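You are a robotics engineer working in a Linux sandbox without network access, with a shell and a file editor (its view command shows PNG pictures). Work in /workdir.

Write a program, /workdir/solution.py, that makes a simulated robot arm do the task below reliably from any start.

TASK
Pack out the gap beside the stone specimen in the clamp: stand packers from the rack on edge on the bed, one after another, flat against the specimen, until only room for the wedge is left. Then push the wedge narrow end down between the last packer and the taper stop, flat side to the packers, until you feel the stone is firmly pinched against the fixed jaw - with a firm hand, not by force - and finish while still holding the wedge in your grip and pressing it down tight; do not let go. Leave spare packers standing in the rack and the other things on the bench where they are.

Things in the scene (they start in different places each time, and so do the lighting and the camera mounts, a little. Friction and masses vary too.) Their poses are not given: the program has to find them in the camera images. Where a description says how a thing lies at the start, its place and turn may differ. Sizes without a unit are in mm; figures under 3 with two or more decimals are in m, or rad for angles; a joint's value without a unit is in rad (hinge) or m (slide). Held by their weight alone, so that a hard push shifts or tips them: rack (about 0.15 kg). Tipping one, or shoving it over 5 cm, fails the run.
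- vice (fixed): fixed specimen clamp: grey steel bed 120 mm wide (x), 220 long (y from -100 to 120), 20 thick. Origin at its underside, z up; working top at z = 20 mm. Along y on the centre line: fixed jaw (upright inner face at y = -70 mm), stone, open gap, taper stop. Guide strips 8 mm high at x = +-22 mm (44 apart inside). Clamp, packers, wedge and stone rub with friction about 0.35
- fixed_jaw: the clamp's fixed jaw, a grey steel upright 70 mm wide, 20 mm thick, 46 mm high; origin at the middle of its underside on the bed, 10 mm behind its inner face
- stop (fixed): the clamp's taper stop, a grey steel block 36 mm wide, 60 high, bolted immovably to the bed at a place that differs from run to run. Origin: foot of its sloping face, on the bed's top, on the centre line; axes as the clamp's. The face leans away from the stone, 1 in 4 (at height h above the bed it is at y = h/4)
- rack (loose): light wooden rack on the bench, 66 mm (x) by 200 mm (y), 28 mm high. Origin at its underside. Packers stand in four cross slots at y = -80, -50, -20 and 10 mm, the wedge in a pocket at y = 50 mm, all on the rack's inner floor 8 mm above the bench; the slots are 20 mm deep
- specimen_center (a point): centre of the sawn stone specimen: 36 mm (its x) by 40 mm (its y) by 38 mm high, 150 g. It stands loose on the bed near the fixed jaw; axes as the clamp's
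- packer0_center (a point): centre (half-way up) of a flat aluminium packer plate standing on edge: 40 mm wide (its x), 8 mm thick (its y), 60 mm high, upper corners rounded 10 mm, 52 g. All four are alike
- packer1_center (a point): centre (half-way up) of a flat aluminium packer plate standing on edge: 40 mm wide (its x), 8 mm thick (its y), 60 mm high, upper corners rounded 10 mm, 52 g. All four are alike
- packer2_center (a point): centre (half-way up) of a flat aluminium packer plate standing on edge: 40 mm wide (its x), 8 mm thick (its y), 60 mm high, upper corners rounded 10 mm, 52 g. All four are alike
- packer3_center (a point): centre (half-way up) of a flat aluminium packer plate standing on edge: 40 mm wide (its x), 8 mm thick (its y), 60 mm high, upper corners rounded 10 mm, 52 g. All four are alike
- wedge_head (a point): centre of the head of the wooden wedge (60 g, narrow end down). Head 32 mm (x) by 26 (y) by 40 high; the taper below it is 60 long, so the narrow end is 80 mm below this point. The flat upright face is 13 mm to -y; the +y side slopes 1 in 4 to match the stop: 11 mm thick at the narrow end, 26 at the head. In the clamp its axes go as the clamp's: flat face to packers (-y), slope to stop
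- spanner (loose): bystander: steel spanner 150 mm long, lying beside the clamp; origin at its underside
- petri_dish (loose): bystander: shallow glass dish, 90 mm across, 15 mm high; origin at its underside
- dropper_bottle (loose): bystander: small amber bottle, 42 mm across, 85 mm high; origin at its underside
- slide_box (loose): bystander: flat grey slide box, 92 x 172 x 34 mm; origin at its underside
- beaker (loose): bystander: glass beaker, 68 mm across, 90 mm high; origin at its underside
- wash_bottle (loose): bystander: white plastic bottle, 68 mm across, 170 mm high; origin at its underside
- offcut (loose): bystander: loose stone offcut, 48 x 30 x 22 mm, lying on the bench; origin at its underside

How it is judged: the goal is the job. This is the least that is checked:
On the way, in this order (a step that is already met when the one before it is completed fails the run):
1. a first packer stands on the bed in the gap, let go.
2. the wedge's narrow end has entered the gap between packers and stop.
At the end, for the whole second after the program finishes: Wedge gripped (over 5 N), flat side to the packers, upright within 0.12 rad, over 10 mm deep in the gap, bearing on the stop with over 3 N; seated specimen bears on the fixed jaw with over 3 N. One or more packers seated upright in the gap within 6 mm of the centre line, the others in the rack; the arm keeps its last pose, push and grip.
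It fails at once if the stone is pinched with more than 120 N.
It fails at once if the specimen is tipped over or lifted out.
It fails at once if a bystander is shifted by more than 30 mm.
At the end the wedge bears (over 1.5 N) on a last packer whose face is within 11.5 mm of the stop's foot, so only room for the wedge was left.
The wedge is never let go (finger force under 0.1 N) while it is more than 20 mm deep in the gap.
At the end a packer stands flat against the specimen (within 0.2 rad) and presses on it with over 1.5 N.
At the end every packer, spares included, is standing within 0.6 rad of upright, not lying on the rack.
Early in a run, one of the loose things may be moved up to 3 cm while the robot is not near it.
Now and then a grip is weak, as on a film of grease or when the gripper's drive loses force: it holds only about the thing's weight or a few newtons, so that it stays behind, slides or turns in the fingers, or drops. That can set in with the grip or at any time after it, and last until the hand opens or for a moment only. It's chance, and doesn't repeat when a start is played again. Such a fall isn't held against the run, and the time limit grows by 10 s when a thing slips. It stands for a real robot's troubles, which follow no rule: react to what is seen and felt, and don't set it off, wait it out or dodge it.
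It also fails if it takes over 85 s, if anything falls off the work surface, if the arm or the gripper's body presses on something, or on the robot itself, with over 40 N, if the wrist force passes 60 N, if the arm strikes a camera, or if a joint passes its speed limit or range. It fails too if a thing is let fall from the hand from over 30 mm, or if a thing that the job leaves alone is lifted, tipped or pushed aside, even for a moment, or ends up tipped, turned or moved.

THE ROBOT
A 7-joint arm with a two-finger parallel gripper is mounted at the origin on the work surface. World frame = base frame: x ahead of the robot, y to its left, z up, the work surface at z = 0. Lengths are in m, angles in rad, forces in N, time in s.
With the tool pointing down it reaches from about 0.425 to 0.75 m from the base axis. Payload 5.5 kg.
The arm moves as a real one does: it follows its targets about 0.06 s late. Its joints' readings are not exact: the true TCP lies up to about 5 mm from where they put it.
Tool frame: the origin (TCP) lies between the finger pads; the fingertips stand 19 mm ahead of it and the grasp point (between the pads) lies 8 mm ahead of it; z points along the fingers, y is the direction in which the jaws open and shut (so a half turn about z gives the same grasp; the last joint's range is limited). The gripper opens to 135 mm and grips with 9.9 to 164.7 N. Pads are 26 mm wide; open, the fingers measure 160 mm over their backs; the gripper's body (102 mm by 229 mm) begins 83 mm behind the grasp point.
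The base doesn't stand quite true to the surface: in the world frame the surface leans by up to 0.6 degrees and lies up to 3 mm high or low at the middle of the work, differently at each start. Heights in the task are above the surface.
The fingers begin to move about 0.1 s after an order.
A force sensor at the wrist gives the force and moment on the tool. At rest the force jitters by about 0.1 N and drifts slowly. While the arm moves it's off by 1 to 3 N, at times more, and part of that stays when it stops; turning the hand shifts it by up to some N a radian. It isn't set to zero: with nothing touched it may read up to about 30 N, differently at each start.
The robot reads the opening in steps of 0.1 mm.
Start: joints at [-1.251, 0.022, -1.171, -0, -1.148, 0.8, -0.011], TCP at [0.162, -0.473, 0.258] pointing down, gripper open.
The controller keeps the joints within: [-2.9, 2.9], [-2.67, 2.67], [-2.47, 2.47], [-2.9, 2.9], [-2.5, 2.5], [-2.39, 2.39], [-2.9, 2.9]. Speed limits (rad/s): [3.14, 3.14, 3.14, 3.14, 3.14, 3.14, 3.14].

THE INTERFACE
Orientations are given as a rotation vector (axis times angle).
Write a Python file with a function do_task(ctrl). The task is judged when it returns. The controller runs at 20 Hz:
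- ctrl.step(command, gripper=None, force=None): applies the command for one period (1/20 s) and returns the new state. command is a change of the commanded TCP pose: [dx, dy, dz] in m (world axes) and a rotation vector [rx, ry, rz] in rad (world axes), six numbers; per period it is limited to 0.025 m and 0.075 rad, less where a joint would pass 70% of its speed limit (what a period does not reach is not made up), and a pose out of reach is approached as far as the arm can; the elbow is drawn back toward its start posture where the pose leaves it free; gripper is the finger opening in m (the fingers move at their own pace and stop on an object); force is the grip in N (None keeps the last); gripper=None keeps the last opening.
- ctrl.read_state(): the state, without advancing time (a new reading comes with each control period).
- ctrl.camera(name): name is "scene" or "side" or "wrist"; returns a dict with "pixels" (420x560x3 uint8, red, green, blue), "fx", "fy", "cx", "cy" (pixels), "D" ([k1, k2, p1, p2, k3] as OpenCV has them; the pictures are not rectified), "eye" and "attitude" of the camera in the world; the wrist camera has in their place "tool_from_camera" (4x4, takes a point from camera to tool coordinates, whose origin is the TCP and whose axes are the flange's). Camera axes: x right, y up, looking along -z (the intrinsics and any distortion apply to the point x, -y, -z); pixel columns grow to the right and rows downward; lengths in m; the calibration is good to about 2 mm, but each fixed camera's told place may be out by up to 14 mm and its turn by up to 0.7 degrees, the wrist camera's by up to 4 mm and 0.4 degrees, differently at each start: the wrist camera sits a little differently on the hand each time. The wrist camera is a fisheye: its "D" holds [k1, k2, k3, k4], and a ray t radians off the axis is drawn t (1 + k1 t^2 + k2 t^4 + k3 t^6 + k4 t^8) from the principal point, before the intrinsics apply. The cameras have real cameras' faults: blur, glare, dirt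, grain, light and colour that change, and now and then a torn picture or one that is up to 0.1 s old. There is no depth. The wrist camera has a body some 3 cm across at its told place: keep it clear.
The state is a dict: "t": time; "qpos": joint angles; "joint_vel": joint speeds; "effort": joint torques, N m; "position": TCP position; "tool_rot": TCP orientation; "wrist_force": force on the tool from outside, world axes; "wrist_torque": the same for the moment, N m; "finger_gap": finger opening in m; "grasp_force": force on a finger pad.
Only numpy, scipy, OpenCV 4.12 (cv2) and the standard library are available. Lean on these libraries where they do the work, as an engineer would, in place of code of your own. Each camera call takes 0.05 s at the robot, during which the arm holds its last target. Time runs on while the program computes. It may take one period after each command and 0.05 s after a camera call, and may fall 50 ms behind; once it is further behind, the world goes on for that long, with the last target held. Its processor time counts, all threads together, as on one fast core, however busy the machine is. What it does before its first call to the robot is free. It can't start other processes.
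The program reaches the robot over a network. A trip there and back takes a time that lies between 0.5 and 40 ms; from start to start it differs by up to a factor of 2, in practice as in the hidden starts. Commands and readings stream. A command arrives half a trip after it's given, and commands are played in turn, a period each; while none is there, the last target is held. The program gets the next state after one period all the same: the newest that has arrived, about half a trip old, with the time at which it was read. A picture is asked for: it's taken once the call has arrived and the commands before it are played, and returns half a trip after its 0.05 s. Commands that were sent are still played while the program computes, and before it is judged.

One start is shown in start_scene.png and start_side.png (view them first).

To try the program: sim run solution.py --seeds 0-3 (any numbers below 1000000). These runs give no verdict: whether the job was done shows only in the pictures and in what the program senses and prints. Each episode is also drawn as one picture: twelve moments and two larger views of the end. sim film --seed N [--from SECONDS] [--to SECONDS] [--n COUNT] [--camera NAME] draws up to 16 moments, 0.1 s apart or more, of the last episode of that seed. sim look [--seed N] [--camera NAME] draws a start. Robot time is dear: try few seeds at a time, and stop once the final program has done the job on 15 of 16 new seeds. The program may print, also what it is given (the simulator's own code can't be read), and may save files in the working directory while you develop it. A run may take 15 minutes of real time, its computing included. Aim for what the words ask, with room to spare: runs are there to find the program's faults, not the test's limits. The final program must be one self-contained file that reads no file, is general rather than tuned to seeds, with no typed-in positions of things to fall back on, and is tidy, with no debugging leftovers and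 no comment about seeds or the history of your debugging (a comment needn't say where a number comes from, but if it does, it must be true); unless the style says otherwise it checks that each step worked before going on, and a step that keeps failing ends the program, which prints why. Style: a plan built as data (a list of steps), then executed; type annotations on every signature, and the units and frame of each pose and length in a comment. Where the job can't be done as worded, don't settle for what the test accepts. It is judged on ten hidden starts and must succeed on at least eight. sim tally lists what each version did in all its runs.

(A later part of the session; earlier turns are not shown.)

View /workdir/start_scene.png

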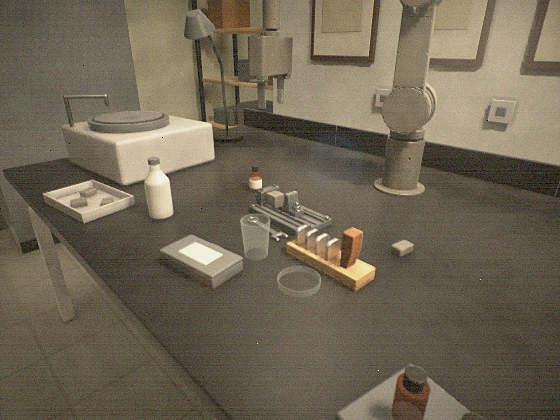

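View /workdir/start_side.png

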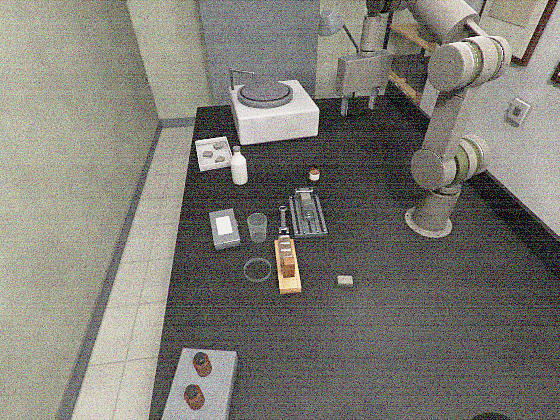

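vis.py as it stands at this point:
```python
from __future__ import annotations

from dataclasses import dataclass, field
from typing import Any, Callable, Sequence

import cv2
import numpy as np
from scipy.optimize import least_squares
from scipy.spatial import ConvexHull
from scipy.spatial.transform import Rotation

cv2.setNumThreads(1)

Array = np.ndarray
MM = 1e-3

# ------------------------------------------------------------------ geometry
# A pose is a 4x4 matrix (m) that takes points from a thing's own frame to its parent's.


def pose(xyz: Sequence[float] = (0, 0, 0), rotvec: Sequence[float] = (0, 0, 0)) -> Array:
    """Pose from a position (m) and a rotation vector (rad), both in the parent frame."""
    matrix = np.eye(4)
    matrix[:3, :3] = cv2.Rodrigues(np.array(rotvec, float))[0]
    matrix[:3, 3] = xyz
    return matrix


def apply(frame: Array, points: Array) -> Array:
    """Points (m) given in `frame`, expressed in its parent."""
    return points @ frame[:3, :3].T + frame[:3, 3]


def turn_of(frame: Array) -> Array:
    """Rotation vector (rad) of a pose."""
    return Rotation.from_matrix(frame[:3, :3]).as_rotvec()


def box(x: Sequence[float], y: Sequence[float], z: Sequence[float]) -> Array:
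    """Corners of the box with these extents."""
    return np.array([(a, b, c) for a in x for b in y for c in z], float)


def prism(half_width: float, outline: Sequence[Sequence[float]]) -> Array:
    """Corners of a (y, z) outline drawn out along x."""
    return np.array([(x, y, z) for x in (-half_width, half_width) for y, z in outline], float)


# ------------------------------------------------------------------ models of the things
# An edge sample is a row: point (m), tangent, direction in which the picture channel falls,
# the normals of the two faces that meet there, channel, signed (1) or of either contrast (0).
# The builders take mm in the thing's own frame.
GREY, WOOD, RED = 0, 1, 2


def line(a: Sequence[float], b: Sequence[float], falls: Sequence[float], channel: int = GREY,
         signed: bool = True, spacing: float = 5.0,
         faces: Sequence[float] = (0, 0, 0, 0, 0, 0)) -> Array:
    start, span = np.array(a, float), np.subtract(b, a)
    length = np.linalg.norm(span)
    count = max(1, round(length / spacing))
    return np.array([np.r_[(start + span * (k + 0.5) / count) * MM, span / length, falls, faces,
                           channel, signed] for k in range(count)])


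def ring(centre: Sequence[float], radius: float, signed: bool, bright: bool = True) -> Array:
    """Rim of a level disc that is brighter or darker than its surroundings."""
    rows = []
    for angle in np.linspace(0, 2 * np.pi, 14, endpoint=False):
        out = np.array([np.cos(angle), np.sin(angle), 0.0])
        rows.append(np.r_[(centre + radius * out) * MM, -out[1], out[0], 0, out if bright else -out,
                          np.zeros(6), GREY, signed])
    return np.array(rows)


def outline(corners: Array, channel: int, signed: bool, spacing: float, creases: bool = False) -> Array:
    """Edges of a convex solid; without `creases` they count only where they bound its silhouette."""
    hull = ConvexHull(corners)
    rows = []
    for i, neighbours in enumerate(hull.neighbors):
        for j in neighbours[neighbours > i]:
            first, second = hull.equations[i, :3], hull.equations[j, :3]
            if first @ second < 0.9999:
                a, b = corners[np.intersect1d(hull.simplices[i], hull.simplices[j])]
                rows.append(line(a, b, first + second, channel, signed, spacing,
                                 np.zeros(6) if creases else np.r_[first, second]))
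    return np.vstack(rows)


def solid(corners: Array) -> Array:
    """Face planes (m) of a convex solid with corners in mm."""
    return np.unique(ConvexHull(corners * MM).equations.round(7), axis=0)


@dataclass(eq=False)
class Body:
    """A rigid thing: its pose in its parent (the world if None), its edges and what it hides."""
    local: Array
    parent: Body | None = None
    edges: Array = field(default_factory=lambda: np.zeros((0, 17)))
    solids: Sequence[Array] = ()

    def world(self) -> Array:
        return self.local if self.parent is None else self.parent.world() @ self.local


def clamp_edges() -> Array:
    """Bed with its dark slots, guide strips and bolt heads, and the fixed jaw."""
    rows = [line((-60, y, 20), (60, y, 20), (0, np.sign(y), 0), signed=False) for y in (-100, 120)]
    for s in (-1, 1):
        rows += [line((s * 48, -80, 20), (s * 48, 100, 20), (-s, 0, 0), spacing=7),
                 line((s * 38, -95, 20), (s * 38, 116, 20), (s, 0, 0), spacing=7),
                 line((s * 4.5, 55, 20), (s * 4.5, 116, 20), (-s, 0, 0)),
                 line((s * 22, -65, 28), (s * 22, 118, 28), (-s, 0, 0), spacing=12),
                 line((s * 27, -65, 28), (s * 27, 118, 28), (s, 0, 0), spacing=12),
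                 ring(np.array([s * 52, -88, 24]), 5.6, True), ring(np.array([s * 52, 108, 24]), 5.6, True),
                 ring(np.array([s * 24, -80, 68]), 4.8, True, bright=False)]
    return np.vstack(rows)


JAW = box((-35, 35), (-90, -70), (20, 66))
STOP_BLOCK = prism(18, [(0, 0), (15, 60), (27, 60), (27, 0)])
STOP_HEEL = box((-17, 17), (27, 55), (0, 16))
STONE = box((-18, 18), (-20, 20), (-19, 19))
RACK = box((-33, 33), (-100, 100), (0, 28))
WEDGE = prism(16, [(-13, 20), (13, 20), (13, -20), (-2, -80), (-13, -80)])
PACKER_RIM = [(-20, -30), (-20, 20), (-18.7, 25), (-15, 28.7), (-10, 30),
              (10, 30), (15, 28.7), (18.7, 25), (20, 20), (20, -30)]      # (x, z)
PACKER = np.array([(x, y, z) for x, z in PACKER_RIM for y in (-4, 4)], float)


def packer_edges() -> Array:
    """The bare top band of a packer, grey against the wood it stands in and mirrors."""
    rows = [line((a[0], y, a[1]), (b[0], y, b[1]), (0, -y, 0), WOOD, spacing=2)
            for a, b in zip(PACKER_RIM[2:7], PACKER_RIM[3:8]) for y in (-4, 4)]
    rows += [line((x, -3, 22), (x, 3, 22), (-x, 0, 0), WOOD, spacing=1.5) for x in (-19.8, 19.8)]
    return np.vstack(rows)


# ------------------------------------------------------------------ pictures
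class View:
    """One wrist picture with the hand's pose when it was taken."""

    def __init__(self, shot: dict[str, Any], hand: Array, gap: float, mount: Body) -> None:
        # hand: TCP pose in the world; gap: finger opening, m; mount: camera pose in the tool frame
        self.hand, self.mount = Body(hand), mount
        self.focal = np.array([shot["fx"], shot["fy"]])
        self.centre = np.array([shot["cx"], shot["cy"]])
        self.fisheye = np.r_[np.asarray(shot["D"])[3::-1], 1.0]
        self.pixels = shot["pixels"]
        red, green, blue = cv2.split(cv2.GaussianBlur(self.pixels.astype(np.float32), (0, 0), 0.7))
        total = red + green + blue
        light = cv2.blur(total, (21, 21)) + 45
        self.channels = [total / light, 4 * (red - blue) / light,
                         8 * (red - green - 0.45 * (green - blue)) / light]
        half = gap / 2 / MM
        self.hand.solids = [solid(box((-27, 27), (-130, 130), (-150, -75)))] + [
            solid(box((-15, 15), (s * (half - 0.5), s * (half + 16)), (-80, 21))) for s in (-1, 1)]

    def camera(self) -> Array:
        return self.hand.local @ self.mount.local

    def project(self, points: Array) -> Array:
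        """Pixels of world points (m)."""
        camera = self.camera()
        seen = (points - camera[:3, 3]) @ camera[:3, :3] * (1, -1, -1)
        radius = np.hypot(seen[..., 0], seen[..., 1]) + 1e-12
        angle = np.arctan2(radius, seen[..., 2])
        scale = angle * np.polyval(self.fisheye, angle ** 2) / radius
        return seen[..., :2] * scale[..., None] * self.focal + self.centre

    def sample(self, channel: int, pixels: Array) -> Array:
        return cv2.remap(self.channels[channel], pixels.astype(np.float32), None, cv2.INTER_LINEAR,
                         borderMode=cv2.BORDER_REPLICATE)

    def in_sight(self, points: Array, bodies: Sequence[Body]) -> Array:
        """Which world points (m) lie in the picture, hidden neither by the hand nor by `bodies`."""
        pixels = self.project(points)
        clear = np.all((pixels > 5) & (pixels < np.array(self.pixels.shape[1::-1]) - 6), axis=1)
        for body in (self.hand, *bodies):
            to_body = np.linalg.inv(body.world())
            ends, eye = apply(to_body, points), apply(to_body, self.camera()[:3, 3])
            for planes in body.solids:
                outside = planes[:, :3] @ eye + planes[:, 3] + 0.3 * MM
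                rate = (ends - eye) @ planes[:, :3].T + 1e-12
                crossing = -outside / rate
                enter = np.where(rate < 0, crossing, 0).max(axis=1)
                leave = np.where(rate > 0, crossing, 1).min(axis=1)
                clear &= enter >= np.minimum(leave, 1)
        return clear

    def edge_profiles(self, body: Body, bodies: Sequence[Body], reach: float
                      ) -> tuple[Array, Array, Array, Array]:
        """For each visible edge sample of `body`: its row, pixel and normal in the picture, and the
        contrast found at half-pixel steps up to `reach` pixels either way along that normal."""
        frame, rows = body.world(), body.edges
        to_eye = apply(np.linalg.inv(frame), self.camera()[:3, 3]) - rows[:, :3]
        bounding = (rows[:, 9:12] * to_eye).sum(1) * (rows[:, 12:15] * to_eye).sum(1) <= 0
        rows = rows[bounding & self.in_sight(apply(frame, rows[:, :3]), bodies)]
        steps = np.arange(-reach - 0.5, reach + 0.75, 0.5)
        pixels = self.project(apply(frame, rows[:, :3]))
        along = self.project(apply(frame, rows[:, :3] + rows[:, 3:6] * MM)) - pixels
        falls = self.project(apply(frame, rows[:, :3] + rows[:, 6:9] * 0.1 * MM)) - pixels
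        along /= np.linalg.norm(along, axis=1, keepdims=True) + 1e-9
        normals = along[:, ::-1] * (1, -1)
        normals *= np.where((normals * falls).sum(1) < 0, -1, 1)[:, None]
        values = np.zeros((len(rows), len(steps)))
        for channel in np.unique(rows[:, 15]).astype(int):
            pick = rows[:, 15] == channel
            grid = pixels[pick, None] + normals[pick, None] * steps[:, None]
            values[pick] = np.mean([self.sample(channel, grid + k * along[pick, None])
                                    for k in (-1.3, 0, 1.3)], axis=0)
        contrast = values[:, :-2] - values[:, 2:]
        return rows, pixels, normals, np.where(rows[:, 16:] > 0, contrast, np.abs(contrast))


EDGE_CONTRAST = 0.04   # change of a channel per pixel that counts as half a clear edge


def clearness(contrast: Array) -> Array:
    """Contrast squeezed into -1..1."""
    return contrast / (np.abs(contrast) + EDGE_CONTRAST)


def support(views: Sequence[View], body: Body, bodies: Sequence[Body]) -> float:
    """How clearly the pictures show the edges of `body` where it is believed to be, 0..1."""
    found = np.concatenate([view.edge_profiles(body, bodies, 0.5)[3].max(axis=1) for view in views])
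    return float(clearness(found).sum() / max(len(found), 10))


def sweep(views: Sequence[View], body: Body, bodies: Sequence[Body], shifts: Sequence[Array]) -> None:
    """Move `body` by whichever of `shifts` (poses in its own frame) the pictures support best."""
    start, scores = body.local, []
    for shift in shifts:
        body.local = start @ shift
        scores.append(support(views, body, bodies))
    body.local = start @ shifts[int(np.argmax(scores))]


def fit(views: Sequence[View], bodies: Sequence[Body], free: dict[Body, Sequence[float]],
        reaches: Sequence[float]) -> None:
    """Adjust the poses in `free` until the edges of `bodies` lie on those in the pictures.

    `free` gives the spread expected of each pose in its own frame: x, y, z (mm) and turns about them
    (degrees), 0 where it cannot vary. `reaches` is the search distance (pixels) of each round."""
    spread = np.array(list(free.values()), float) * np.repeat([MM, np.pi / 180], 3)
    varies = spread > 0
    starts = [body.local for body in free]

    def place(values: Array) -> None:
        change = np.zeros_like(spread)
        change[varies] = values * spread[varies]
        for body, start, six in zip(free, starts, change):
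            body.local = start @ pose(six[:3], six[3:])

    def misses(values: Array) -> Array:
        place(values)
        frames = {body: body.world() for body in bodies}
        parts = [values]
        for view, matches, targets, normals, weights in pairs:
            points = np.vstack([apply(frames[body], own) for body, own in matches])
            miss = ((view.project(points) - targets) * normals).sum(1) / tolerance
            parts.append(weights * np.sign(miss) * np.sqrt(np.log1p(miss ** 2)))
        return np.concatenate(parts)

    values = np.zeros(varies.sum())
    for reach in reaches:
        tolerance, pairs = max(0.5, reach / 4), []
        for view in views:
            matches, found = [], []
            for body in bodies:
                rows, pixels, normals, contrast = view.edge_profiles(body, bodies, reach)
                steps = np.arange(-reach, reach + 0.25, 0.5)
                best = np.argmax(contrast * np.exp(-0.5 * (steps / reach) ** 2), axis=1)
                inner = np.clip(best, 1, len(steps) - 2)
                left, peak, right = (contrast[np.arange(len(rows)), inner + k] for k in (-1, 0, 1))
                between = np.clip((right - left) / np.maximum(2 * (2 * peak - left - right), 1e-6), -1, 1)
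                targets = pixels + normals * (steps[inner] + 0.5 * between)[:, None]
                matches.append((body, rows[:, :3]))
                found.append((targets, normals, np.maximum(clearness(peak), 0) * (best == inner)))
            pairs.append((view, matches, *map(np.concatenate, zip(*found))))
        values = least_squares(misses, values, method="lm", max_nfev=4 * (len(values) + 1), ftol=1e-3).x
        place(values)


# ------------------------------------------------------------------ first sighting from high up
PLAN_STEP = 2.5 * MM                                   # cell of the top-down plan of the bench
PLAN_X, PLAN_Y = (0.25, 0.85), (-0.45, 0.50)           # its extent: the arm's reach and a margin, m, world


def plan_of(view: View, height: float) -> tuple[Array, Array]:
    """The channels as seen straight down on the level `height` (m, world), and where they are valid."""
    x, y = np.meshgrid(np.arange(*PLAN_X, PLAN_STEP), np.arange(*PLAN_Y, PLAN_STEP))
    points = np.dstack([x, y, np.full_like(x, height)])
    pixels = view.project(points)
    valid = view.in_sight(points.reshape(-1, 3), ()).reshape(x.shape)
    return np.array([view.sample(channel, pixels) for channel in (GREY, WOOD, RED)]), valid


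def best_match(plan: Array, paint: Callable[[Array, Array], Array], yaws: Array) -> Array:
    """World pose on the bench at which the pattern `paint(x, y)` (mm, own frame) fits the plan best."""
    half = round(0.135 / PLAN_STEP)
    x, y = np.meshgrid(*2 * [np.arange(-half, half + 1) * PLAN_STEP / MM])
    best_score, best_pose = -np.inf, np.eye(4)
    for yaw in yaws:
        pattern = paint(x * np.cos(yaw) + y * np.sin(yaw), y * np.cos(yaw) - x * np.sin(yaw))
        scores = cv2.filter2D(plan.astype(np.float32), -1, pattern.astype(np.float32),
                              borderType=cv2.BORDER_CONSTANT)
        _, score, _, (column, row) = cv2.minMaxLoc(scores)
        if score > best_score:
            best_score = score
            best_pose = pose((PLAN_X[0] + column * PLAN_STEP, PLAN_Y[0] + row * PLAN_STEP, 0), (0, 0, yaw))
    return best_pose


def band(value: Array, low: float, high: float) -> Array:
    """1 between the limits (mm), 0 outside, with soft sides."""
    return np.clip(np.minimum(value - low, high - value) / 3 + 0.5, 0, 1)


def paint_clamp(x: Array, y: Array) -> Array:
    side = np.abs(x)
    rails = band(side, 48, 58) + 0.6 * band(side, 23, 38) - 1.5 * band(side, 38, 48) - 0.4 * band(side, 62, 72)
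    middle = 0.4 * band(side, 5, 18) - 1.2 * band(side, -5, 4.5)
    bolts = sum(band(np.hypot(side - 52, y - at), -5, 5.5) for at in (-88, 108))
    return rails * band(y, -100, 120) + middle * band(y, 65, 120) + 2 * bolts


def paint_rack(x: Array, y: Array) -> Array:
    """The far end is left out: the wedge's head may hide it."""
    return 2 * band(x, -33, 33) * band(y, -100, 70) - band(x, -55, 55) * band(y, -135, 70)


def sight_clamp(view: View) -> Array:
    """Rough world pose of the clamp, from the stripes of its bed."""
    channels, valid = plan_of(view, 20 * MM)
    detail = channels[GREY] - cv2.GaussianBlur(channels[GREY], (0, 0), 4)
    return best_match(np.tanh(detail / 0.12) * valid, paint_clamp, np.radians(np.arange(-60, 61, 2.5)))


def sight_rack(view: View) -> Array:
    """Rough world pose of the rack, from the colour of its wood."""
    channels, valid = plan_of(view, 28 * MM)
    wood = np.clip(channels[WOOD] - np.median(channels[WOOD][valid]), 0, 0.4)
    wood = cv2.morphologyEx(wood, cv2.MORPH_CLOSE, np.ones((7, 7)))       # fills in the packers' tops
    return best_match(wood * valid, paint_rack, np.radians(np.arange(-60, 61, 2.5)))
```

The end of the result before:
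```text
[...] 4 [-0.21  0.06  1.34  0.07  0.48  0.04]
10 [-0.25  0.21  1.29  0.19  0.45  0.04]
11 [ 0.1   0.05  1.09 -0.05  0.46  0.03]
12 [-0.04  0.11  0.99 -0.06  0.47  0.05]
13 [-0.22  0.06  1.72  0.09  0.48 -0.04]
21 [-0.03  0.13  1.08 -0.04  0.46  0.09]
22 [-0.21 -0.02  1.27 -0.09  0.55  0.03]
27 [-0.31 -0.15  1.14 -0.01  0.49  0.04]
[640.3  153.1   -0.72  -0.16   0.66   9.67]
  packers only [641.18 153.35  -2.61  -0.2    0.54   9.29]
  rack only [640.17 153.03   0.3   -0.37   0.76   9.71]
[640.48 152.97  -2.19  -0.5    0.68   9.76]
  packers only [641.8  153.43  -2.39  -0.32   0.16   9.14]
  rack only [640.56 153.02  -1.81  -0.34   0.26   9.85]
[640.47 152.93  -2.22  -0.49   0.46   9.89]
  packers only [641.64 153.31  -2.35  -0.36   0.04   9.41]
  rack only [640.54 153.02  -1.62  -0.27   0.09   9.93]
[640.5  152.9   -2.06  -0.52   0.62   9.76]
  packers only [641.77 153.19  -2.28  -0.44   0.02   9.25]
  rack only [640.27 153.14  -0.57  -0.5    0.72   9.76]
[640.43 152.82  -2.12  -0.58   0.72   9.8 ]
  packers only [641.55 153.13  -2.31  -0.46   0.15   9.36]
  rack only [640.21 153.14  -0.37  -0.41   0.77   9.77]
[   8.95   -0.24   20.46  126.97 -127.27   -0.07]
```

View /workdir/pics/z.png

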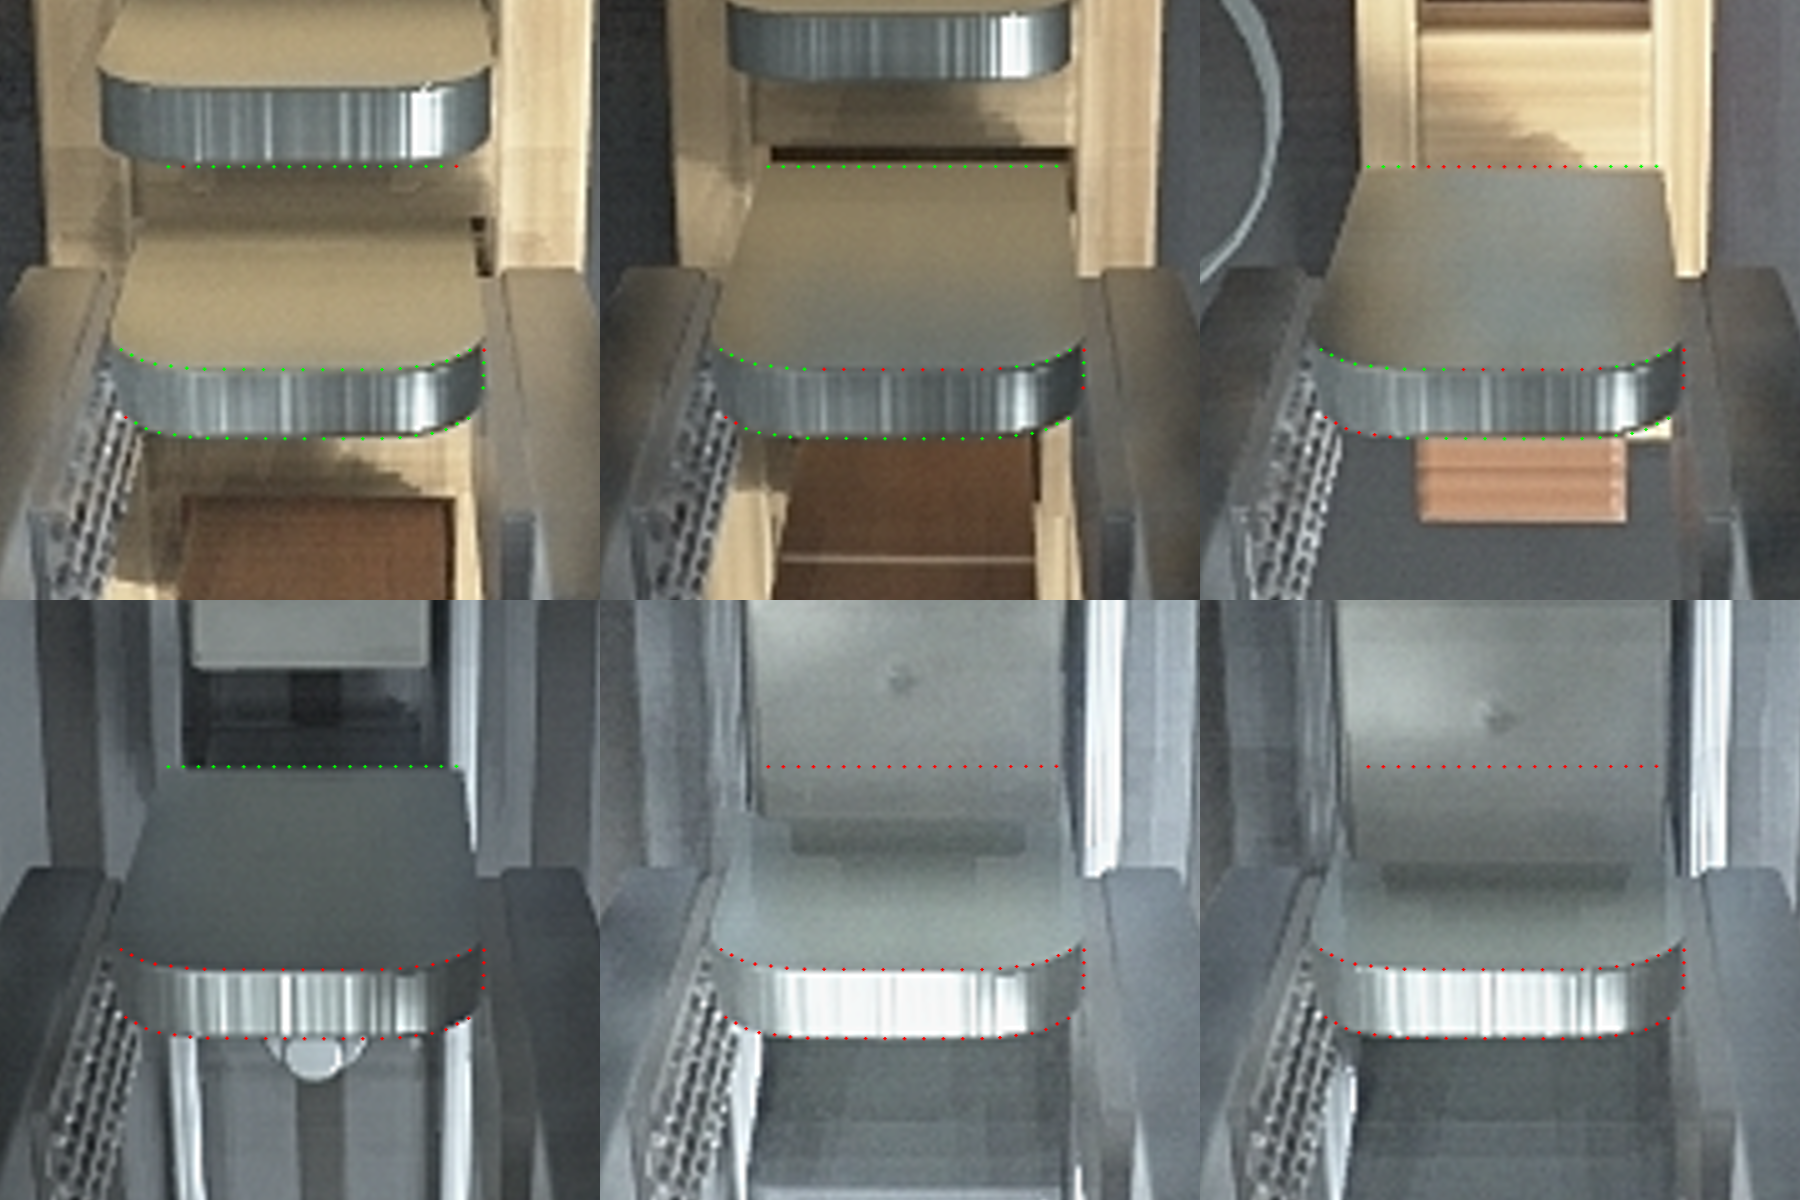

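```bash
cd /workdir; python3 - <<'E'
s=open('vis.py').read()
a=s.index("def packer_edges"); b=s.index("# ------------------------------------------------------------------ pictures")
s=s[:a]+'''def packer_edges(among_wood: bool) -> Array:
    """The top band of a packer. In the rack it is grey against the wood that the faces mirror;
    elsewhere only its brightness sets it off, and the lower edge may show too."""
    channel = WOOD if among_wood else GREY
    rows = [line((a[0], y, a[1]), (b[0], y, b[1]), (0, -y, 0), channel, among_wood, 2)
            for a, b in zip(PACKER_RIM[2:7], PACKER_RIM[3:8]) for y in (-4, 4)]
    if among_wood:
        rows += [line((x, -3, 22), (x, 3, 22), (-x, 0, 0), WOOD, True, 1.5) for x in (-19.8, 19.8)]
    else:
        rows.append(line((-20, -4, -30), (20, -4, -30), (0, 0, -1), GREY, False, 2))
    return np.vstack(rows)


'''+s[b:]
open('vis.py','w').write(s)
E
cat > job.py <<'E'


# ------------------------------------------------------------------ the arm
PERIOD = 0.05          # s
BUMP_FORCE = 22.0      # N at the wrist that ends a free move


class Failed(Exception):
    """A step did not work; the message says why."""


def require(condition: bool, complaint: str) -> None:
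    if not condition:
        raise Failed(complaint)


def hand_over(frame: Array, xyz: Sequence[float], quarter_turns: int = 3) -> Array:
    """World pose of the TCP at `xyz` (mm, in `frame`), pointing down. At three quarter turns the jaws
    close along the frame's x and the camera is on its -y side."""
    return frame @ pose(np.multiply(xyz, MM), (0, 0, quarter_turns * np.pi / 2)) @ pose(rotvec=(np.pi, 0, 0))


def shifted(frame: Array, offset: Array) -> Array:
    """The pose moved by `offset` (m, parent axes)."""
    return pose(offset) @ frame


class Arm:
    """Motion, touch and pictures. Goals are TCP poses in the world."""

    def __init__(self, ctrl: Any) -> None:
        self.ctrl = ctrl
        self.state = ctrl.read_state()
        self.target = self.hand()
        self.mount = Body(np.array(ctrl.camera("wrist")["tool_from_camera"]))    # camera in the tool frame

    def hand(self) -> Array:
        return pose(self.state["position"], self.state["tool_rot"])

    def force(self) -> Array:
        """Wrist force with its unknown offset, N, world axes."""
        return np.array(self.state["wrist_force"])

    def step(self, goal: Array | None = None, gripper: float | None = None, force: float | None = None) -> None:
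        goal = self.target if goal is None else goal
        command = np.r_[goal[:3, 3] - self.target[:3, 3], turn_of(goal @ np.linalg.inv(self.target))]
        self.state = self.ctrl.step(command, gripper=gripper, force=force)
        self.target = goal

    def rest(self) -> Array:
        """Wait until the hand is still; returns the mean wrist force meanwhile (N, world axes)."""
        places, forces = [np.array(self.state["position"])], []
        while len(forces) < 3 or (np.linalg.norm(places[-1] - places[-3]) > 0.4 * MM and len(forces) < 12):
            self.step()
            places.append(np.array(self.state["position"]))
            forces.append(self.force())
        return np.mean(forces[-2:], axis=0)

    def move(self, goal: Array, speed: float = 0.42, acceleration: float = 1.5) -> None:
        """Straight, smooth move through free space; peak speed in m/s, acceleration in m/s^2."""
        start, unloaded = self.target, self.force()
        span, turn = goal[:3, 3] - start[:3, 3], turn_of(goal @ np.linalg.inv(start))
        length = np.linalg.norm(span)
        duration = np.pi / 2 * max(length / speed, np.linalg.norm(turn) / 1.45,
                                   np.sqrt(2 * length / acceleration), 0.08)
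        for share in (1 - np.cos(np.linspace(0, np.pi, int(np.ceil(duration / PERIOD)) + 1)[1:])) / 2:
            via = pose(rotvec=turn * share) @ start
            via[:3, 3] = start[:3, 3] + span * share
            self.step(via)
            if np.linalg.norm(self.force() - unloaded) > BUMP_FORCE:
                self.step(self.hand())
                raise Failed("the hand bumped into something")

    def feel(self, goal: Array, speed: float, limit: float, unloaded: Array) -> bool:
        """Shift towards the goal's position at `speed` (m/s); True if stopped by a force that opposes
        the move with more than `limit` (N) over the reading `unloaded`."""
        span = goal[:3, 3] - self.target[:3, 3]
        length = np.linalg.norm(span)
        way, count = span / max(length, 1e-9), int(np.ceil(length / speed / PERIOD))
        for k in range(count + 2):
            self.step(shifted(self.target, span / count) if k < count else None)
            if (unloaded - self.force()) @ way > limit:
                lead = (self.target[:3, 3] - self.hand()[:3, 3]) @ way
                self.step(shifted(self.target, -way * max(lead, 0)))
                return True
        return False

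    def fingers(self, opening: float, force: float) -> None:
        """Open or close to `opening` (m) with `force` (N) and wait for the fingers to stop."""
        gaps = []
        while len(gaps) < 5 or (abs(gaps[-1] - gaps[-2]) > 1.0 * MM and len(gaps) < 30):
            self.step(gripper=opening, force=force)
            gaps.append(self.state["finger_gap"])

    def look(self) -> View:
        self.rest()
        shot = self.ctrl.camera("wrist")
        self.state = self.ctrl.read_state()
        return View(shot, self.hand(), self.state["finger_gap"], self.mount)


# ------------------------------------------------------------------ the job
SURVEY = (570, 40, 390)     # TCP high over the middle of the arm's reach, mm, world
BED = 20                    # mm, top of the bed in the clamp's frame
SEATED_FACE = -30           # mm, clamp y of the stone's free face once it bears on the jaw
THICKNESS = 8               # mm, of a packer
WEDGE_TIP = 11              # mm, thickness of the wedge's narrow end
SLOPE = 0.25                # of the stop and the wedge
LEAST_ROOM = 2.0            # mm left at the stop's foot, so that the wedge reaches below the stone's top
OPENING = 58 * MM           # m, fingers clear of a packer on both sides
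CARRY_HEIGHT = 112          # mm, a carried thing's lower end above the bench
HOVER_HEIGHT = 74           # mm, a carried thing's lower end above the bed before it goes in
PUSH = 24.0                 # N down on the wedge; at this taper and friction the pinch is about the same
CLEAR = 0.45                # least edge support of a thing that counts as seen
SLIPPED = 2.5 * MM          # m a thing must move in the fingers to count as slipped


@dataclass(eq=False)
class Part:
    """A thing the robot carries. Lengths are in mm in the thing's own frame."""
    name: str
    body: Body
    width: float                    # between the pads
    foot: Sequence[float]           # lower edge of its flat face, the one that goes towards the stone
    grip_at: Sequence[float]        # TCP when gripped
    grip_force: float               # N
    play: Sequence[float]           # spread of its pose in the rack: mm and degrees
    rack_edges: Array
    free_edges: Array
    in_rack: Array                  # pose in the rack's frame where it was last seen standing, m


def new_packer(number: int, slot: float, rack: Body) -> Part:
    """The grip is set back so that the pads do not reach past the face that goes against the stack."""
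    edges, home = packer_edges(True), pose((0, slot * MM, 38 * MM))
    return Part(f"packer {number}", Body(home, rack, edges, [solid(PACKER)]), 40, (0, -4, -30), (0, 10, 17), 40,
                (1, 1, 0, 0, 0, 0), edges, packer_edges(False), home)


def new_wedge(rack: Body) -> Part:
    """Its narrow end stands in the middle of the pocket, which puts the head 7.5 mm further on."""
    edges, home = outline(WEDGE, RED, True, 3), pose((0, 57.5 * MM, 88 * MM))
    return Part("wedge", Body(home, rack, edges, [solid(WEDGE)]), 32, (0, -13, -80), (0, 0, 7), 70,
                (1, 1.5, 0, 0.5, 0, 0), edges, edges, home)


class Job:
    """What is known of the scene, and the actions the plan is made of. Each action checks its
    own outcome and raises Failed if it is not what it should be."""

    def __init__(self, arm: Arm) -> None:
        self.arm = arm
        self.clamp = Body(np.eye(4), None, clamp_edges(), [solid(JAW)])
        self.stone = Body(np.eye(4), self.clamp, outline(STONE, GREY, True, 4), [solid(STONE)])
        self.stop = Body(np.eye(4), self.clamp,
                         np.vstack([outline(piece, GREY, False, 4, True) for piece in (STOP_BLOCK, STOP_HEEL)]),
                         [solid(STOP_BLOCK), solid(STOP_HEEL)])
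        self.rack = Body(np.eye(4), None, outline(RACK, WOOD, True, 5), [solid(RACK)])
        # Taken from the wedge's side first, which keeps the set-back pads clear of the next packer.
        self.packers = [new_packer(k + 1, slot, self.rack) for k, slot in enumerate((10, -20, -50, -80))]
        self.wedge = new_wedge(self.rack)
        self.in_hand = Body(np.eye(4))      # parent of whatever is gripped; follows the hand
        self.face = float(SEATED_FACE)      # mm, clamp y of the face the next thing goes against

    # ---- what is known
    def children(self, parent: Body) -> list[Part]:
        return [part for part in (*self.packers, self.wedge) if part.body.parent is parent]

    def clamp_bodies(self) -> list[Body]:
        return [self.clamp, self.stone, self.stop] + [part.body for part in self.children(self.clamp)]

    def rack_bodies(self) -> list[Body]:
        return [self.rack] + [part.body for part in self.children(self.rack)]

    def stop_foot(self) -> float:
        """mm, clamp y."""
        return self.stop.local[1, 3] / MM

    def packers_needed(self) -> int:
        return int((self.stop_foot() - SEATED_FACE - LEAST_ROOM) // THICKNESS)

    def hand_for(self, part: Part, foot: Sequence[float], frame: Array | None = None) -> Array:
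        """World TCP pose that holds the part upright with its foot at `foot` (mm, in `frame` or the clamp's)."""
        frame = self.clamp.local if frame is None else frame
        return frame @ pose(np.subtract(foot, part.foot) * MM) @ np.linalg.inv(part.body.local)

    def foot_of(self, part: Part) -> Array:
        """Where the held part's foot is now: mm, clamp frame."""
        held = np.linalg.inv(self.clamp.local) @ self.arm.hand() @ part.body.local
        return apply(held, np.multiply(part.foot, MM)) / MM

    def rise(self, height: float) -> None:
        """Straight up until the TCP is at least `height` (mm) above the bench."""
        self.arm.move(shifted(self.arm.target, np.array([0, 0, max(height * MM - self.arm.target[2, 3], 0)])))

    def look(self) -> View:
        view = self.arm.look()
        self.in_hand.local = view.hand.local
        return view

    # ---- finding things
    def survey(self) -> None:
        """Find the clamp and the rack roughly."""
        self.arm.move(hand_over(np.eye(4), SURVEY, 2))
        view = self.look()
        self.clamp.local, self.rack.local = sight_clamp(view), sight_rack(view)
        fit([view], [self.clamp], {self.clamp: (5, 5, 2, 0.1, 0.1, 3)}, (5, 3))
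        fit([view], self.rack_bodies(), {self.rack: (8, 8, 2, 0.1, 0.1, 3)}, (8, 5, 3))
        dbg(self,'survey',six(self.clamp.local),six(self.rack.local),support([view], self.clamp, ()),support([view], self.rack, self.rack_bodies()))
        require(support([view], self.clamp, ()) > 0.35, "the clamp is not to be seen")
        require(support([view], self.rack, self.rack_bodies()) > 0.25, "the rack is not to be seen")

    def measure_clamp(self) -> None:
        """Three pictures with the hand turned about one point give the clamp, the gap and also
        how the camera sits on the hand."""
        views = []
        for quarter_turns in (1, 2, 3):
            self.arm.move(hand_over(self.clamp.local, (0, 0, 130), quarter_turns))
            views.append(self.look())
        mount, bodies = self.arm.mount, self.clamp_bodies()
        self.stone.local = pose((0, (SEATED_FACE - 20) * MM, (BED + 19) * MM))
        self.stop.local = pose((0, SEATED_FACE * MM, BED * MM))
        fit(views, [self.clamp], {self.clamp: (5, 5, 3, 0.5, 0.5, 3), mount: (3, 3, 3, 0.3, 0.3, 0.3)}, (10, 6, 4))
        sweep(views, self.stop, bodies, [pose((0, y * MM, 0)) for y in np.arange(8, 46, 0.7)])
        sweep(views, self.stone, bodies, [pose((0, y * MM, 0)) for y in np.arange(0, 12)])
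        fit(views, bodies, {self.clamp: (2, 2, 2, 0.5, 0.5, 1), mount: (2, 2, 2, 0.25, 0.25, 0.25),
                            self.stop: (0, 2, 0, 0, 0, 0), self.stone: (2, 2, 0, 0, 0, 3),
                            **{view.hand: (0.2, 0.2, 0.2, 0.03, 0.03, 0.03) for view in views}}, (3, 2))
        dbg(self,'clamp',six(self.clamp.local),'foot',round(self.stop_foot(),2),'stone',six(self.stone.local),'mount',mount.local[:3,3]*1e3,[round(support([v], self.clamp, bodies),2) for v in views],[round(support(views, b, bodies),2) for b in bodies])
        require(min(support([view], self.clamp, bodies) for view in views) > CLEAR, "the clamp is not clear to see")
        require(support(views, self.stop, bodies) > 0.4, "the stop is not clear to see")
        require(1 <= self.packers_needed() <= len(self.packers), "the gap cannot be packed with the packers at hand")
        self.face = max(self.stone.local[1, 3] / MM + 20, SEATED_FACE)

    def measure_rack(self, part: Part) -> None:
        """Find the rack afresh, since it may have been moved, and the part standing in it."""
        self.arm.step(gripper=OPENING)
        self.rise(150)
        self.arm.move(hand_over(self.rack.local, (0, 40, 175)))
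        view, bodies = self.look(), self.rack_bodies()
        self.rack.local = shifted(sight_rack(view), np.array([0, 0, self.clamp.local[2, 3]]))
        fit([view], bodies, {self.rack: (5, 5, 3, 0.3, 0.3, 3)}, (8, 4))
        fit([view], bodies, {self.rack: (2, 2, 2, 0.2, 0.2, 1), part.body: part.play}, (3, 2))
        dbg(self,'rack',six(self.rack.local),six(part.body.local),[round(support([view], b, bodies),2) for b in bodies])
        require(support([view], self.rack, bodies) > CLEAR, "the rack is not clear to see")
        require(support([view], part.body, bodies) > CLEAR, f"the {part.name} is not to be seen in the rack")

    # ---- gripping
    def gripped(self, part: Part) -> bool:
        state = self.arm.state
        return abs(state["finger_gap"] / MM - part.width) < 2 and state["grasp_force"] > 0.1

    def slipped(self, part: Part) -> bool:
        """Look at the held part; if it has moved in the fingers, find where it hangs now."""
        body, before = part.body, part.body.local
        pivot = pose(np.multiply((0, part.grip_at[1] / 10, part.grip_at[2]), MM))
        ends = np.array([part.foot, part.grip_at]) * MM
        for _ in range(2):                                  # a second picture rules out a torn one
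            views = [self.look()]
            body.local = before
            expected = support(views, body, [body])
            sweep(views, body, [body], [pose((0, 0, z * MM)) @ pivot @ pose(rotvec=(turn, 0, 0)) @ np.linalg.inv(pivot)
                                        for z in np.arange(-24, 13, 1.5) for turn in np.arange(-0.2, 0.21, 0.04)]
                  if expected < 0.6 else [np.eye(4)])
            fit(views, [body], {body: (0.3, 0.7, 0.7, 1.5, 0, 0)}, (3, 2))
            moved = np.linalg.norm(apply(body.local, ends) - apply(before, ends), axis=1).max()
            dbg(self,'  held',part.name,round(expected,2),round(support(views, body, [body]),2),six(np.linalg.inv(before)@body.local),self.arm.state['finger_gap'],round(self.arm.state['grasp_force'],1))
            if moved < SLIPPED or support(views, body, [body]) < expected + 0.12:
                body.local = before
                return False
        return True

    def take(self, part: Part) -> None:
        """Grip the part in the rack and lift it clear."""
        arm, body = self.arm, part.body
        self.measure_rack(part)
        upright = self.rack.local @ pose(body.local[:3, 3])
        grip = hand_over(upright, part.grip_at)
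        arm.move(shifted(grip, np.array([0, 0, 50 * MM])))
        arm.move(grip, speed=0.15)
        arm.fingers(10 * MM, part.grip_force)
        view, bodies = self.look(), self.rack_bodies()
        require(self.gripped(part), f"the fingers did not close on the {part.name}")
        fit([view], bodies, {self.rack: (2, 2, 3, 0.1, 0.1, 1), body: part.play}, (4, 2))
        part.in_rack = body.local
        held = np.linalg.inv(view.hand.local) @ body.world()
        held[1, 3] = 0                                      # the jaws centre it
        body.local, body.parent = held, self.in_hand
        dbg(self,'grip',six(self.rack.local),six(held),arm.state['finger_gap'])
        arm.move(shifted(arm.target, np.array([0, 0, 13 * MM])), speed=0.06)
        if self.slipped(part) or not self.gripped(part):
            arm.move(grip, speed=0.04)
            self.let_go(part, self.rack, part.in_rack)
            raise Failed(f"the {part.name} stayed behind in the rack")
        body.edges = part.free_edges
        self.rise(CARRY_HEIGHT + part.grip_at[2] - part.foot[2])

    def let_go(self, part: Part, support_body: Body, local: Array) -> None:
        """Open the hand; the part is then at `local` (m) in the frame of `support_body`."""
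        self.arm.fingers(OPENING, part.grip_force)
        part.body.parent, part.body.local = support_body, local
        part.body.edges = part.rack_edges if support_body is self.rack else part.free_edges

    def put_back(self, part: Part) -> None:
        """Return the held part to its place in the rack, to be gripped afresh."""
        arm = self.arm
        x, y, z = apply(part.in_rack, np.multiply(part.foot, MM)) / MM
        self.rise(CARRY_HEIGHT + part.grip_at[2] - part.foot[2])
        arm.move(self.hand_for(part, (x, y, CARRY_HEIGHT), self.rack.local), acceleration=0.8)
        arm.move(self.hand_for(part, (x, y, z + 45), self.rack.local))
        self.slipped(part)
        require(self.gripped(part), f"the {part.name} was dropped")
        arm.move(self.hand_for(part, (x, y, z + 28), self.rack.local))
        arm.feel(self.hand_for(part, (x, y, z), self.rack.local), 0.02, 4, arm.rest())
        self.let_go(part, self.rack, part.in_rack)

    # ---- packing
    def stand_off(self, thickness: float, height: float) -> float:
        """Clamp y (mm) for a flat face that passes well clear of both the stack and the stop with its
        foot, `thickness` mm thick, at `height` mm above the bed."""
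        slack = self.stop_foot() + SLOPE * height - self.face - thickness
        return self.face + min(slack / 2, 1.5 + height / 25)

    def stand_packer(self, part: Part) -> None:
        """Lower the held packer into the gap, press it against the stack, set it down and let go."""
        arm = self.arm
        arm.move(self.hand_for(part, (0, self.stand_off(THICKNESS, HOVER_HEIGHT), BED + HOVER_HEIGHT + 10)))
        self.slipped(part)
        require(self.gripped(part), f"the {part.name} was dropped")
        for aside in (0, 1.5, -1.5, 3, -3):                 # mm, clamp x: it has to pass between the guide strips
            height = min(self.foot_of(part)[2] - BED + 4, HOVER_HEIGHT - 6)
            arm.move(self.hand_for(part, (aside, self.stand_off(THICKNESS, height), BED + height)))
            unloaded = arm.rest()
            blocked = any(arm.feel(self.hand_for(part, (aside, self.stand_off(THICKNESS, low), BED + low)),
                                   speed, 5, unloaded)
                          for low, speed in ((11, 0.035), (2, 0.018)) if low < height)
            dbg(self,'  down',blocked,self.foot_of(part),arm.force()-unloaded)
            if not blocked or self.foot_of(part)[2] < BED + 4:
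                break
        else:
            raise Failed(f"the {part.name} will not go down into the gap")
        seat = SEATED_FACE + THICKNESS * len(self.children(self.clamp))
        unloaded = arm.rest()
        met_stack = arm.feel(self.hand_for(part, (aside, seat - 2.5, BED + 2)), 0.006, 3.5, unloaded)
        dbg(self,'  stack',met_stack,self.foot_of(part),seat,arm.force()-unloaded)
        met_bed = arm.feel(shifted(arm.target, np.array([0, 0, -6 * MM])), 0.006, 3, arm.rest())
        dbg(self,'  bed',met_bed,self.foot_of(part),arm.force()-unloaded)
        self.let_go(part, self.clamp, pose((0, (seat + THICKNESS / 2) * MM, (BED + 30) * MM)))
        self.face = seat + THICKNESS
        self.rise(150)
        views, bodies = [self.look()], self.clamp_bodies()
        fit(views, bodies, {views[0].hand: (0.5, 0.5, 0.5, 0.05, 0.05, 0.05), part.body: (1, 1, 0, 0, 0, 0)}, (3, 2))
        dbg(self,'  placed',six(part.body.local),round(support(views, part.body, bodies),2))

    # ---- wedging
    def enter_wedge(self) -> None:
        """Bring the narrow end into the gap, flat side close to the packers."""
        arm, wedge = self.arm, self.wedge
        arm.move(self.hand_for(wedge, (0, self.stand_off(WEDGE_TIP, HOVER_HEIGHT), BED + HOVER_HEIGHT + 10)))
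        if self.slipped(wedge):
            self.put_back(wedge)
            raise Failed("the wedge slipped on the way")
        require(self.gripped(wedge), "the wedge was dropped")
        arm.move(self.hand_for(wedge, (0, self.stand_off(WEDGE_TIP, 66), BED + 66)))
        self.unloaded = arm.rest()
        blocked = arm.feel(self.hand_for(wedge, (0, self.stand_off(WEDGE_TIP, 48), BED + 48)), 0.025, 4, self.unloaded)
        require(not blocked, "the wedge will not enter the gap")

    def press_wedge(self) -> None:
        """Push down with a set force while yielding sideways, so that the wedge finds its own seat."""
        arm, wedge, axes = self.arm, self.wedge, self.clamp.local[:3, :3]
        seat = (WEDGE_TIP - (self.stop_foot() - self.face)) / SLOPE       # mm above the bed
        arm.feel(self.hand_for(wedge, (0, self.face + 0.7, BED + seat + 6)), 0.025, 3, self.unloaded)
        steady = 0
        for _ in range(round(8 / PERIOD)):
            load = (arm.force() - self.unloaded) @ axes                   # N, clamp axes
            give = np.array([0.02 * load[0], 0.02 * load[1], 0.015 * (load[2] - PUSH)])      # mm per period
            arm.step(shifted(arm.target, axes @ np.clip(give, -0.35, 0.35) * MM))
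            steady = steady + 1 if abs(load[2] - PUSH) < 3 and np.abs(load[:2]).max() < 4 else 0
            dbg(self,'   ',self.foot_of(wedge),load,np.array(arm.state['wrist_torque'])@axes) if _%3==0 else 0
            if steady >= 10 or self.foot_of(wedge)[2] < BED + seat - 12:
                break
        dbg(self,'seat',seat,self.foot_of(wedge)[2]-BED,load,self.slipped(wedge))
        for k in range(4):
            arm.rest();arm.rest();dbg(self,(arm.force() - self.unloaded) @ axes)


def six(M): return np.r_[M[:3,3]*1e3,np.degrees(turn_of(M))].round(1)
def dbg(job,*a):
    np.set_printoptions(suppress=True,linewidth=200,precision=1)
    print(f"{job.arm.state['t']:.1f}",*a)


# ------------------------------------------------------------------ the plan
TRIES = 3


@dataclass(frozen=True)
class Step:
    name: str
    action: Callable[[], None]
    back: int = 0       # how many steps to go back before trying again


def execute(plan: Sequence[Step]) -> bool:
    """Run the steps in turn; False, with the reason printed, if one keeps failing."""
    failures, index = [0] * len(plan), 0
    while index < len(plan):
        step = plan[index]
        try:
            step.action()
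            index += 1
        except Failed as reason:
            failures[index] += 1
            if failures[index] >= TRIES:
                print(f"Giving up at '{step.name}': {reason}.")
                return False
            print(f"'{step.name}': {reason}; trying again.")
            index -= step.back
    return True


def work_plan(job: Job) -> list[Step]:
    plan = []
    for packer in job.packers[:job.packers_needed()]:
        plan += [Step(f"take {packer.name}", partial(job.take, packer)),
                 Step(f"stand {packer.name} in the gap", partial(job.stand_packer, packer), back=1)]
    return plan + [Step("take the wedge", partial(job.take, job.wedge)),
                   Step("enter the wedge", job.enter_wedge, back=1),
                   Step("press the wedge tight", job.press_wedge, back=2)]


def do_task(ctrl: Any) -> None:
    job = Job(Arm(ctrl))
    looking = [Step("survey the bench", job.survey), Step("measure the clamp", job.measure_clamp, back=1)]
    if execute(looking) and execute(work_plan(job)):
        print("Done.")
E
sed -i 's/^from typing import/from functools import partial\nfrom typing import/' vis.py
cat vis.py job.py rec.py > dev.py; sim run dev.py --seeds 5
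```

```text
seed 5: ran (57.37 s, 2.48 s of it while the program computed)
  peaks (forces smoothed over 0.04 s; joint_speed as a share of its limit): {'wrist_N': 27.04, 'joint_speed': 0.45}
  printed:
    2.9 survey [ 537.1 -210.1   -4.3    0.    -0.    -9.1] [448.7 142.5   2.1   0.    0.   15.9] 0.8152199147802457 0.6961608796757914
    10.3 clamp [ 540.8 -210.4   -5.6    0.5    0.    -9. ] foot -9.16 stone [ -1.8 -50.   39.    0.    0.   -0.3] mount [  90.2    5.5 -176.7] [0.86, 0.83, 0.8] [0.83, 0.8, 0.63]
    12.9 rack [450.7 142.1  -0.3   0.1   0.1  15.9] [-0.8  9.7 38.   0.   0.   0. ] [0.74, 0.71, 0.69, 0.66, 0.7, 0.6]
    14.8 grip [450.4 142.6  -1.9   0.1   0.2  15.9] [   9.1    0.    18.7  127.2 -127.2   -0.1] 0.039552
    15.7   held packer 1 0.58 0.58 [-0.   0.5  1.3  2.4  0.  -0. ] 0.039552 40.0
    18.3   held packer 1 0.72 0.72 [ 0.1  0.3 -0.2  0.2  0.  -0. ] 0.039552 40.0
    21.3   down False [  0.2 -28.4  22.4] [ 0.7  0.1 -0. ]
    21.7   stack True [ -0.1 -29.5  22.3] -30 [1.4 6.1 2.7]
    22.5   bed True [  0.4 -29.5  20.2] [-1.   7.1  8.8]
    24.2   placed [  0.1 -25.6  50.    0.    0.    0. ] 0.79
    26.5 rack [450.6 142.1   0.2   0.1   0.2  15.9] [  0.  -20.3  38.    0.    0.    0. ] [0.73, 0.71, 0.65, 0.71, 0.6]
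    28.4 grip [450.3 142.8  -2.    0.1   0.2  16.1] [   8.5    0.    19.3  127.  -127.4    0. ] 0.039654999999999996
    29.3   held packer 2 0.6 0.6 [-0.1 -0.  -0.  -0.  -0.  -0. ] 0.039654999999999996 40.0
    31.8   held packer 2 0.75 0.75 [-0.   0.1 -0.3 -0.1 -0.  -0. ] 0.039654999999999996 40.0
    34.8   down False [  0.1 -20.6  22.4] [-0.  -0.  -0.2]
    35.3   stack True [ -0.3 -21.5  22.1] -22 [2.1 6.5 1.9]
    36.0   bed True [  0.  -21.5  20.2] [-1.1  6.  12.7]
    37.7   placed [ -0.4 -17.5  50.    0.    0.    0. ] 0.8
    39.9 rack [450.6 142.2   0.1   0.1   0.3  15.8] [-0.1 57.3 88.  -0.2  0.   0. ] [0.71, 0.69, 0.71, 0.66]
    41.7 grip [450.3 142.6  -1.    0.2   0.3  15.9] [  -0.9    0.     8.1  126.9 -127.1   -0.5] 0.031724
    42.6   held wedge 0.34 0.48 [-0.1 -0.2 12.1  1.1 -0.   0. ] 0.031724 70.0
    43.0   held wedge 0.39 0.49 [-0.1 -0.  12.   0.6 -0.   0. ] 0.031724 70.0
    45.7   held wedge 0.47 0.49 [-0.2  0.1  4.5 -0.5 -0.   0. ] 0.031724 70.0
    48.1     [  0.3 -13.4  51. ] [ 0.2 -0.9 -0. ] [-1.8 -0.3 -0.9]
    48.3     [  0.2 -13.4  50.5] [ 0.6 -1.2  1.6] [-2.2 -0.3 -0.9]
    48.4     [  0.5 -13.5  49.7] [-0.1 -3.8  2.4] [-2.7 -0.2 -0.8]
    48.6     [  0.6 -13.8  48.7] [-0.2 -2.8  1.8] [-2.4 -0.4 -0.9]
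    48.7     [  0.3 -14.1  47.3] [ 0.3 -4.   2.8] [-2.8 -0.4 -0.8]
    48.9     [  0.3 -14.3  46.5] [-0.2 -4.9  4.5] [-2.7 -0.2 -0.8]
    49.0     [  0.4 -14.5  46.2] [-1.4 -3.5 10.2] [-2.2  0.1 -0.7]
    49.2     [  0.5 -14.5  46. ] [-1.8 -1.7 16.2] [-1.8  0.3 -0.6]
    49.3     [  0.5 -14.6  45.9] [-2.3 -0.9 21. ] [-1.6  0.4 -0.6]
    49.5     [  0.5 -14.6  45.9] [-2.7 -0.2 24.4] [-1.5  0.5 -0.7]
    49.6     [  0.5 -14.6  45.8] [-2.3 -0.3 25.7] [-1.4  0.3 -0.6]
    49.8     [  0.5 -14.6  45.8] [-2.2  0.1 27. ] [-1.4  0.3 -0.6]
    49.9     [  0.5 -14.6  45.8] [-2.2  0.2 27.6] [-1.4  0.2 -0.6]
    50.1     [  0.5 -14.6  45.8] [-1.8  0.1 27.1] [-1.4  0.2 -0.6]
    50.2     [  0.5 -14.6  45.8] [-1.8 -0.  27.2] [-1.4  0.2 -0.6]
    50.4     [  0.5 -14.6  45.8] [-1.8  0.  27.2] [-1.4  0.2 -0.6]
    50.5     [  0.5 -14.6  45.8] [-1.8  0.1 27.3] [-1.4  0.1 -0.6]
    50.7     [  0.5 -14.6  45.8] [-1.8  0.1 27.2] [-1.4  0.1 -0.6]
    50.8     [  0.5 -14.6  45.8] [-1.7  0.  27.2] [-1.4  0.2 -0.6]
    51.0     [  0.5 -14.6  45.8] [-1.8  0.  27.2] [-1.4  0.1 -0.6]
    51.1     [  0.5 -14.6  45.8] [-1.7  0.  27.2] [-1.4  0.2 -0.6]
    51.3     [  0.5 -14.6  45.8] [-1.8 -0.  27.1] [-1.4  0.2 -0.6]
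    51.4     [  0.5 -14.6  45.8] [-1.7  0.2 27.1] [-1.4  0.2 -0.6]
    51.6     [  0.5 -14.6  45.8] [-1.8  0.  27.2] [-1.4  0.2 -0.7]
    51.7     [  0.5 -14.6  45.8] [-1.7  0.3 27.2] [-1.3  0.1 -0.7]
    51.9     [  0.5 -14.6  45.8] [-1.8  0.2 27.2] [-1.3  0.1 -0.7]
    52.0     [  0.5 -14.6  45.8] [-1.7  0.3 27.1] [-1.3  0.2 -0.7]
    52.2     [  0.5 -14.6  45.8] [-1.7  0.3 27.3] [-1.3  0.1 -0.7]
    52.3     [  0.5 -14.6  45.8] [-1.7  0.1 27. ] [-1.3  0.2 -0.7]
    52.5     [  0.5 -14.6  45.8] [-1.6  0.2 27.1] [-1.3  0.2 -0.7]
    52.6     [  0.5 -14.6  45.8] [-1.8  0.4 27.1] [-1.3  0.1 -0.7]
    52.8     [  0.5 -14.6  45.8] [-1.7  0.2 27.1] [-1.3  0.1 -0.7]
    52.9     [  0.5 -14.6  45.8] [-1.6  0.2 27.2] [-1.3  0.2 -0.7]
    53.1     [  0.5 -14.6  45.8] [-1.6  0.4 27.1] [-1.3  0.2 -0.7]
    53.2     [  0.5 -14.6  45.8] [-1.7  0.2 27.2] [-1.3  0.1 -0.7]
    53.4     [  0.5 -14.6  45.8] [-1.5  0.1 27.1] [-1.3  0.1 -0.7]
    53.5     [  0.5 -14.6  45.8] [-1.7  0.2 27.1] [-1.3  0.1 -0.7]
    53.7     [  0.5 -14.6  45.8] [-0.4 -0.1 24.6] [-1.5 -0.5 -0.7]
    53.8     [  0.5 -14.6  45.8] [ 1.3 -0.5 23.4] [-1.5 -0.6 -0.7]
    54.0     [  0.5 -14.6  45.8] [ 1.1 -0.5 23.4] [-1.6 -0.6 -0.7]
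    54.3   held wedge 0.19 0.39 [-0.2  0.6  7.6  7.  -0.   0. ] 0.031724 70.0
    54.7   held wedge 0.18 0.38 [-0.3  0.8  9.1  6.9 -0.   0. ] 0.031724 70.0
    54.7 seat 24.6551803829257 25.82436211130983 [ 1.3 -0.6 23.5] True
    55.1 [ 1.3 -0.6 23.4]
    55.4 [ 1.1 -0.4 23.5]
    55.7 [ 1.2 -0.5 23.4]
    56.0 [ 1.3 -0.6 23.3]
    Done.
    saved /workdir/d/r2201152.pkl
seed 5 drawn, picture: /workdir/pics/film_8_5.png
1 run
```

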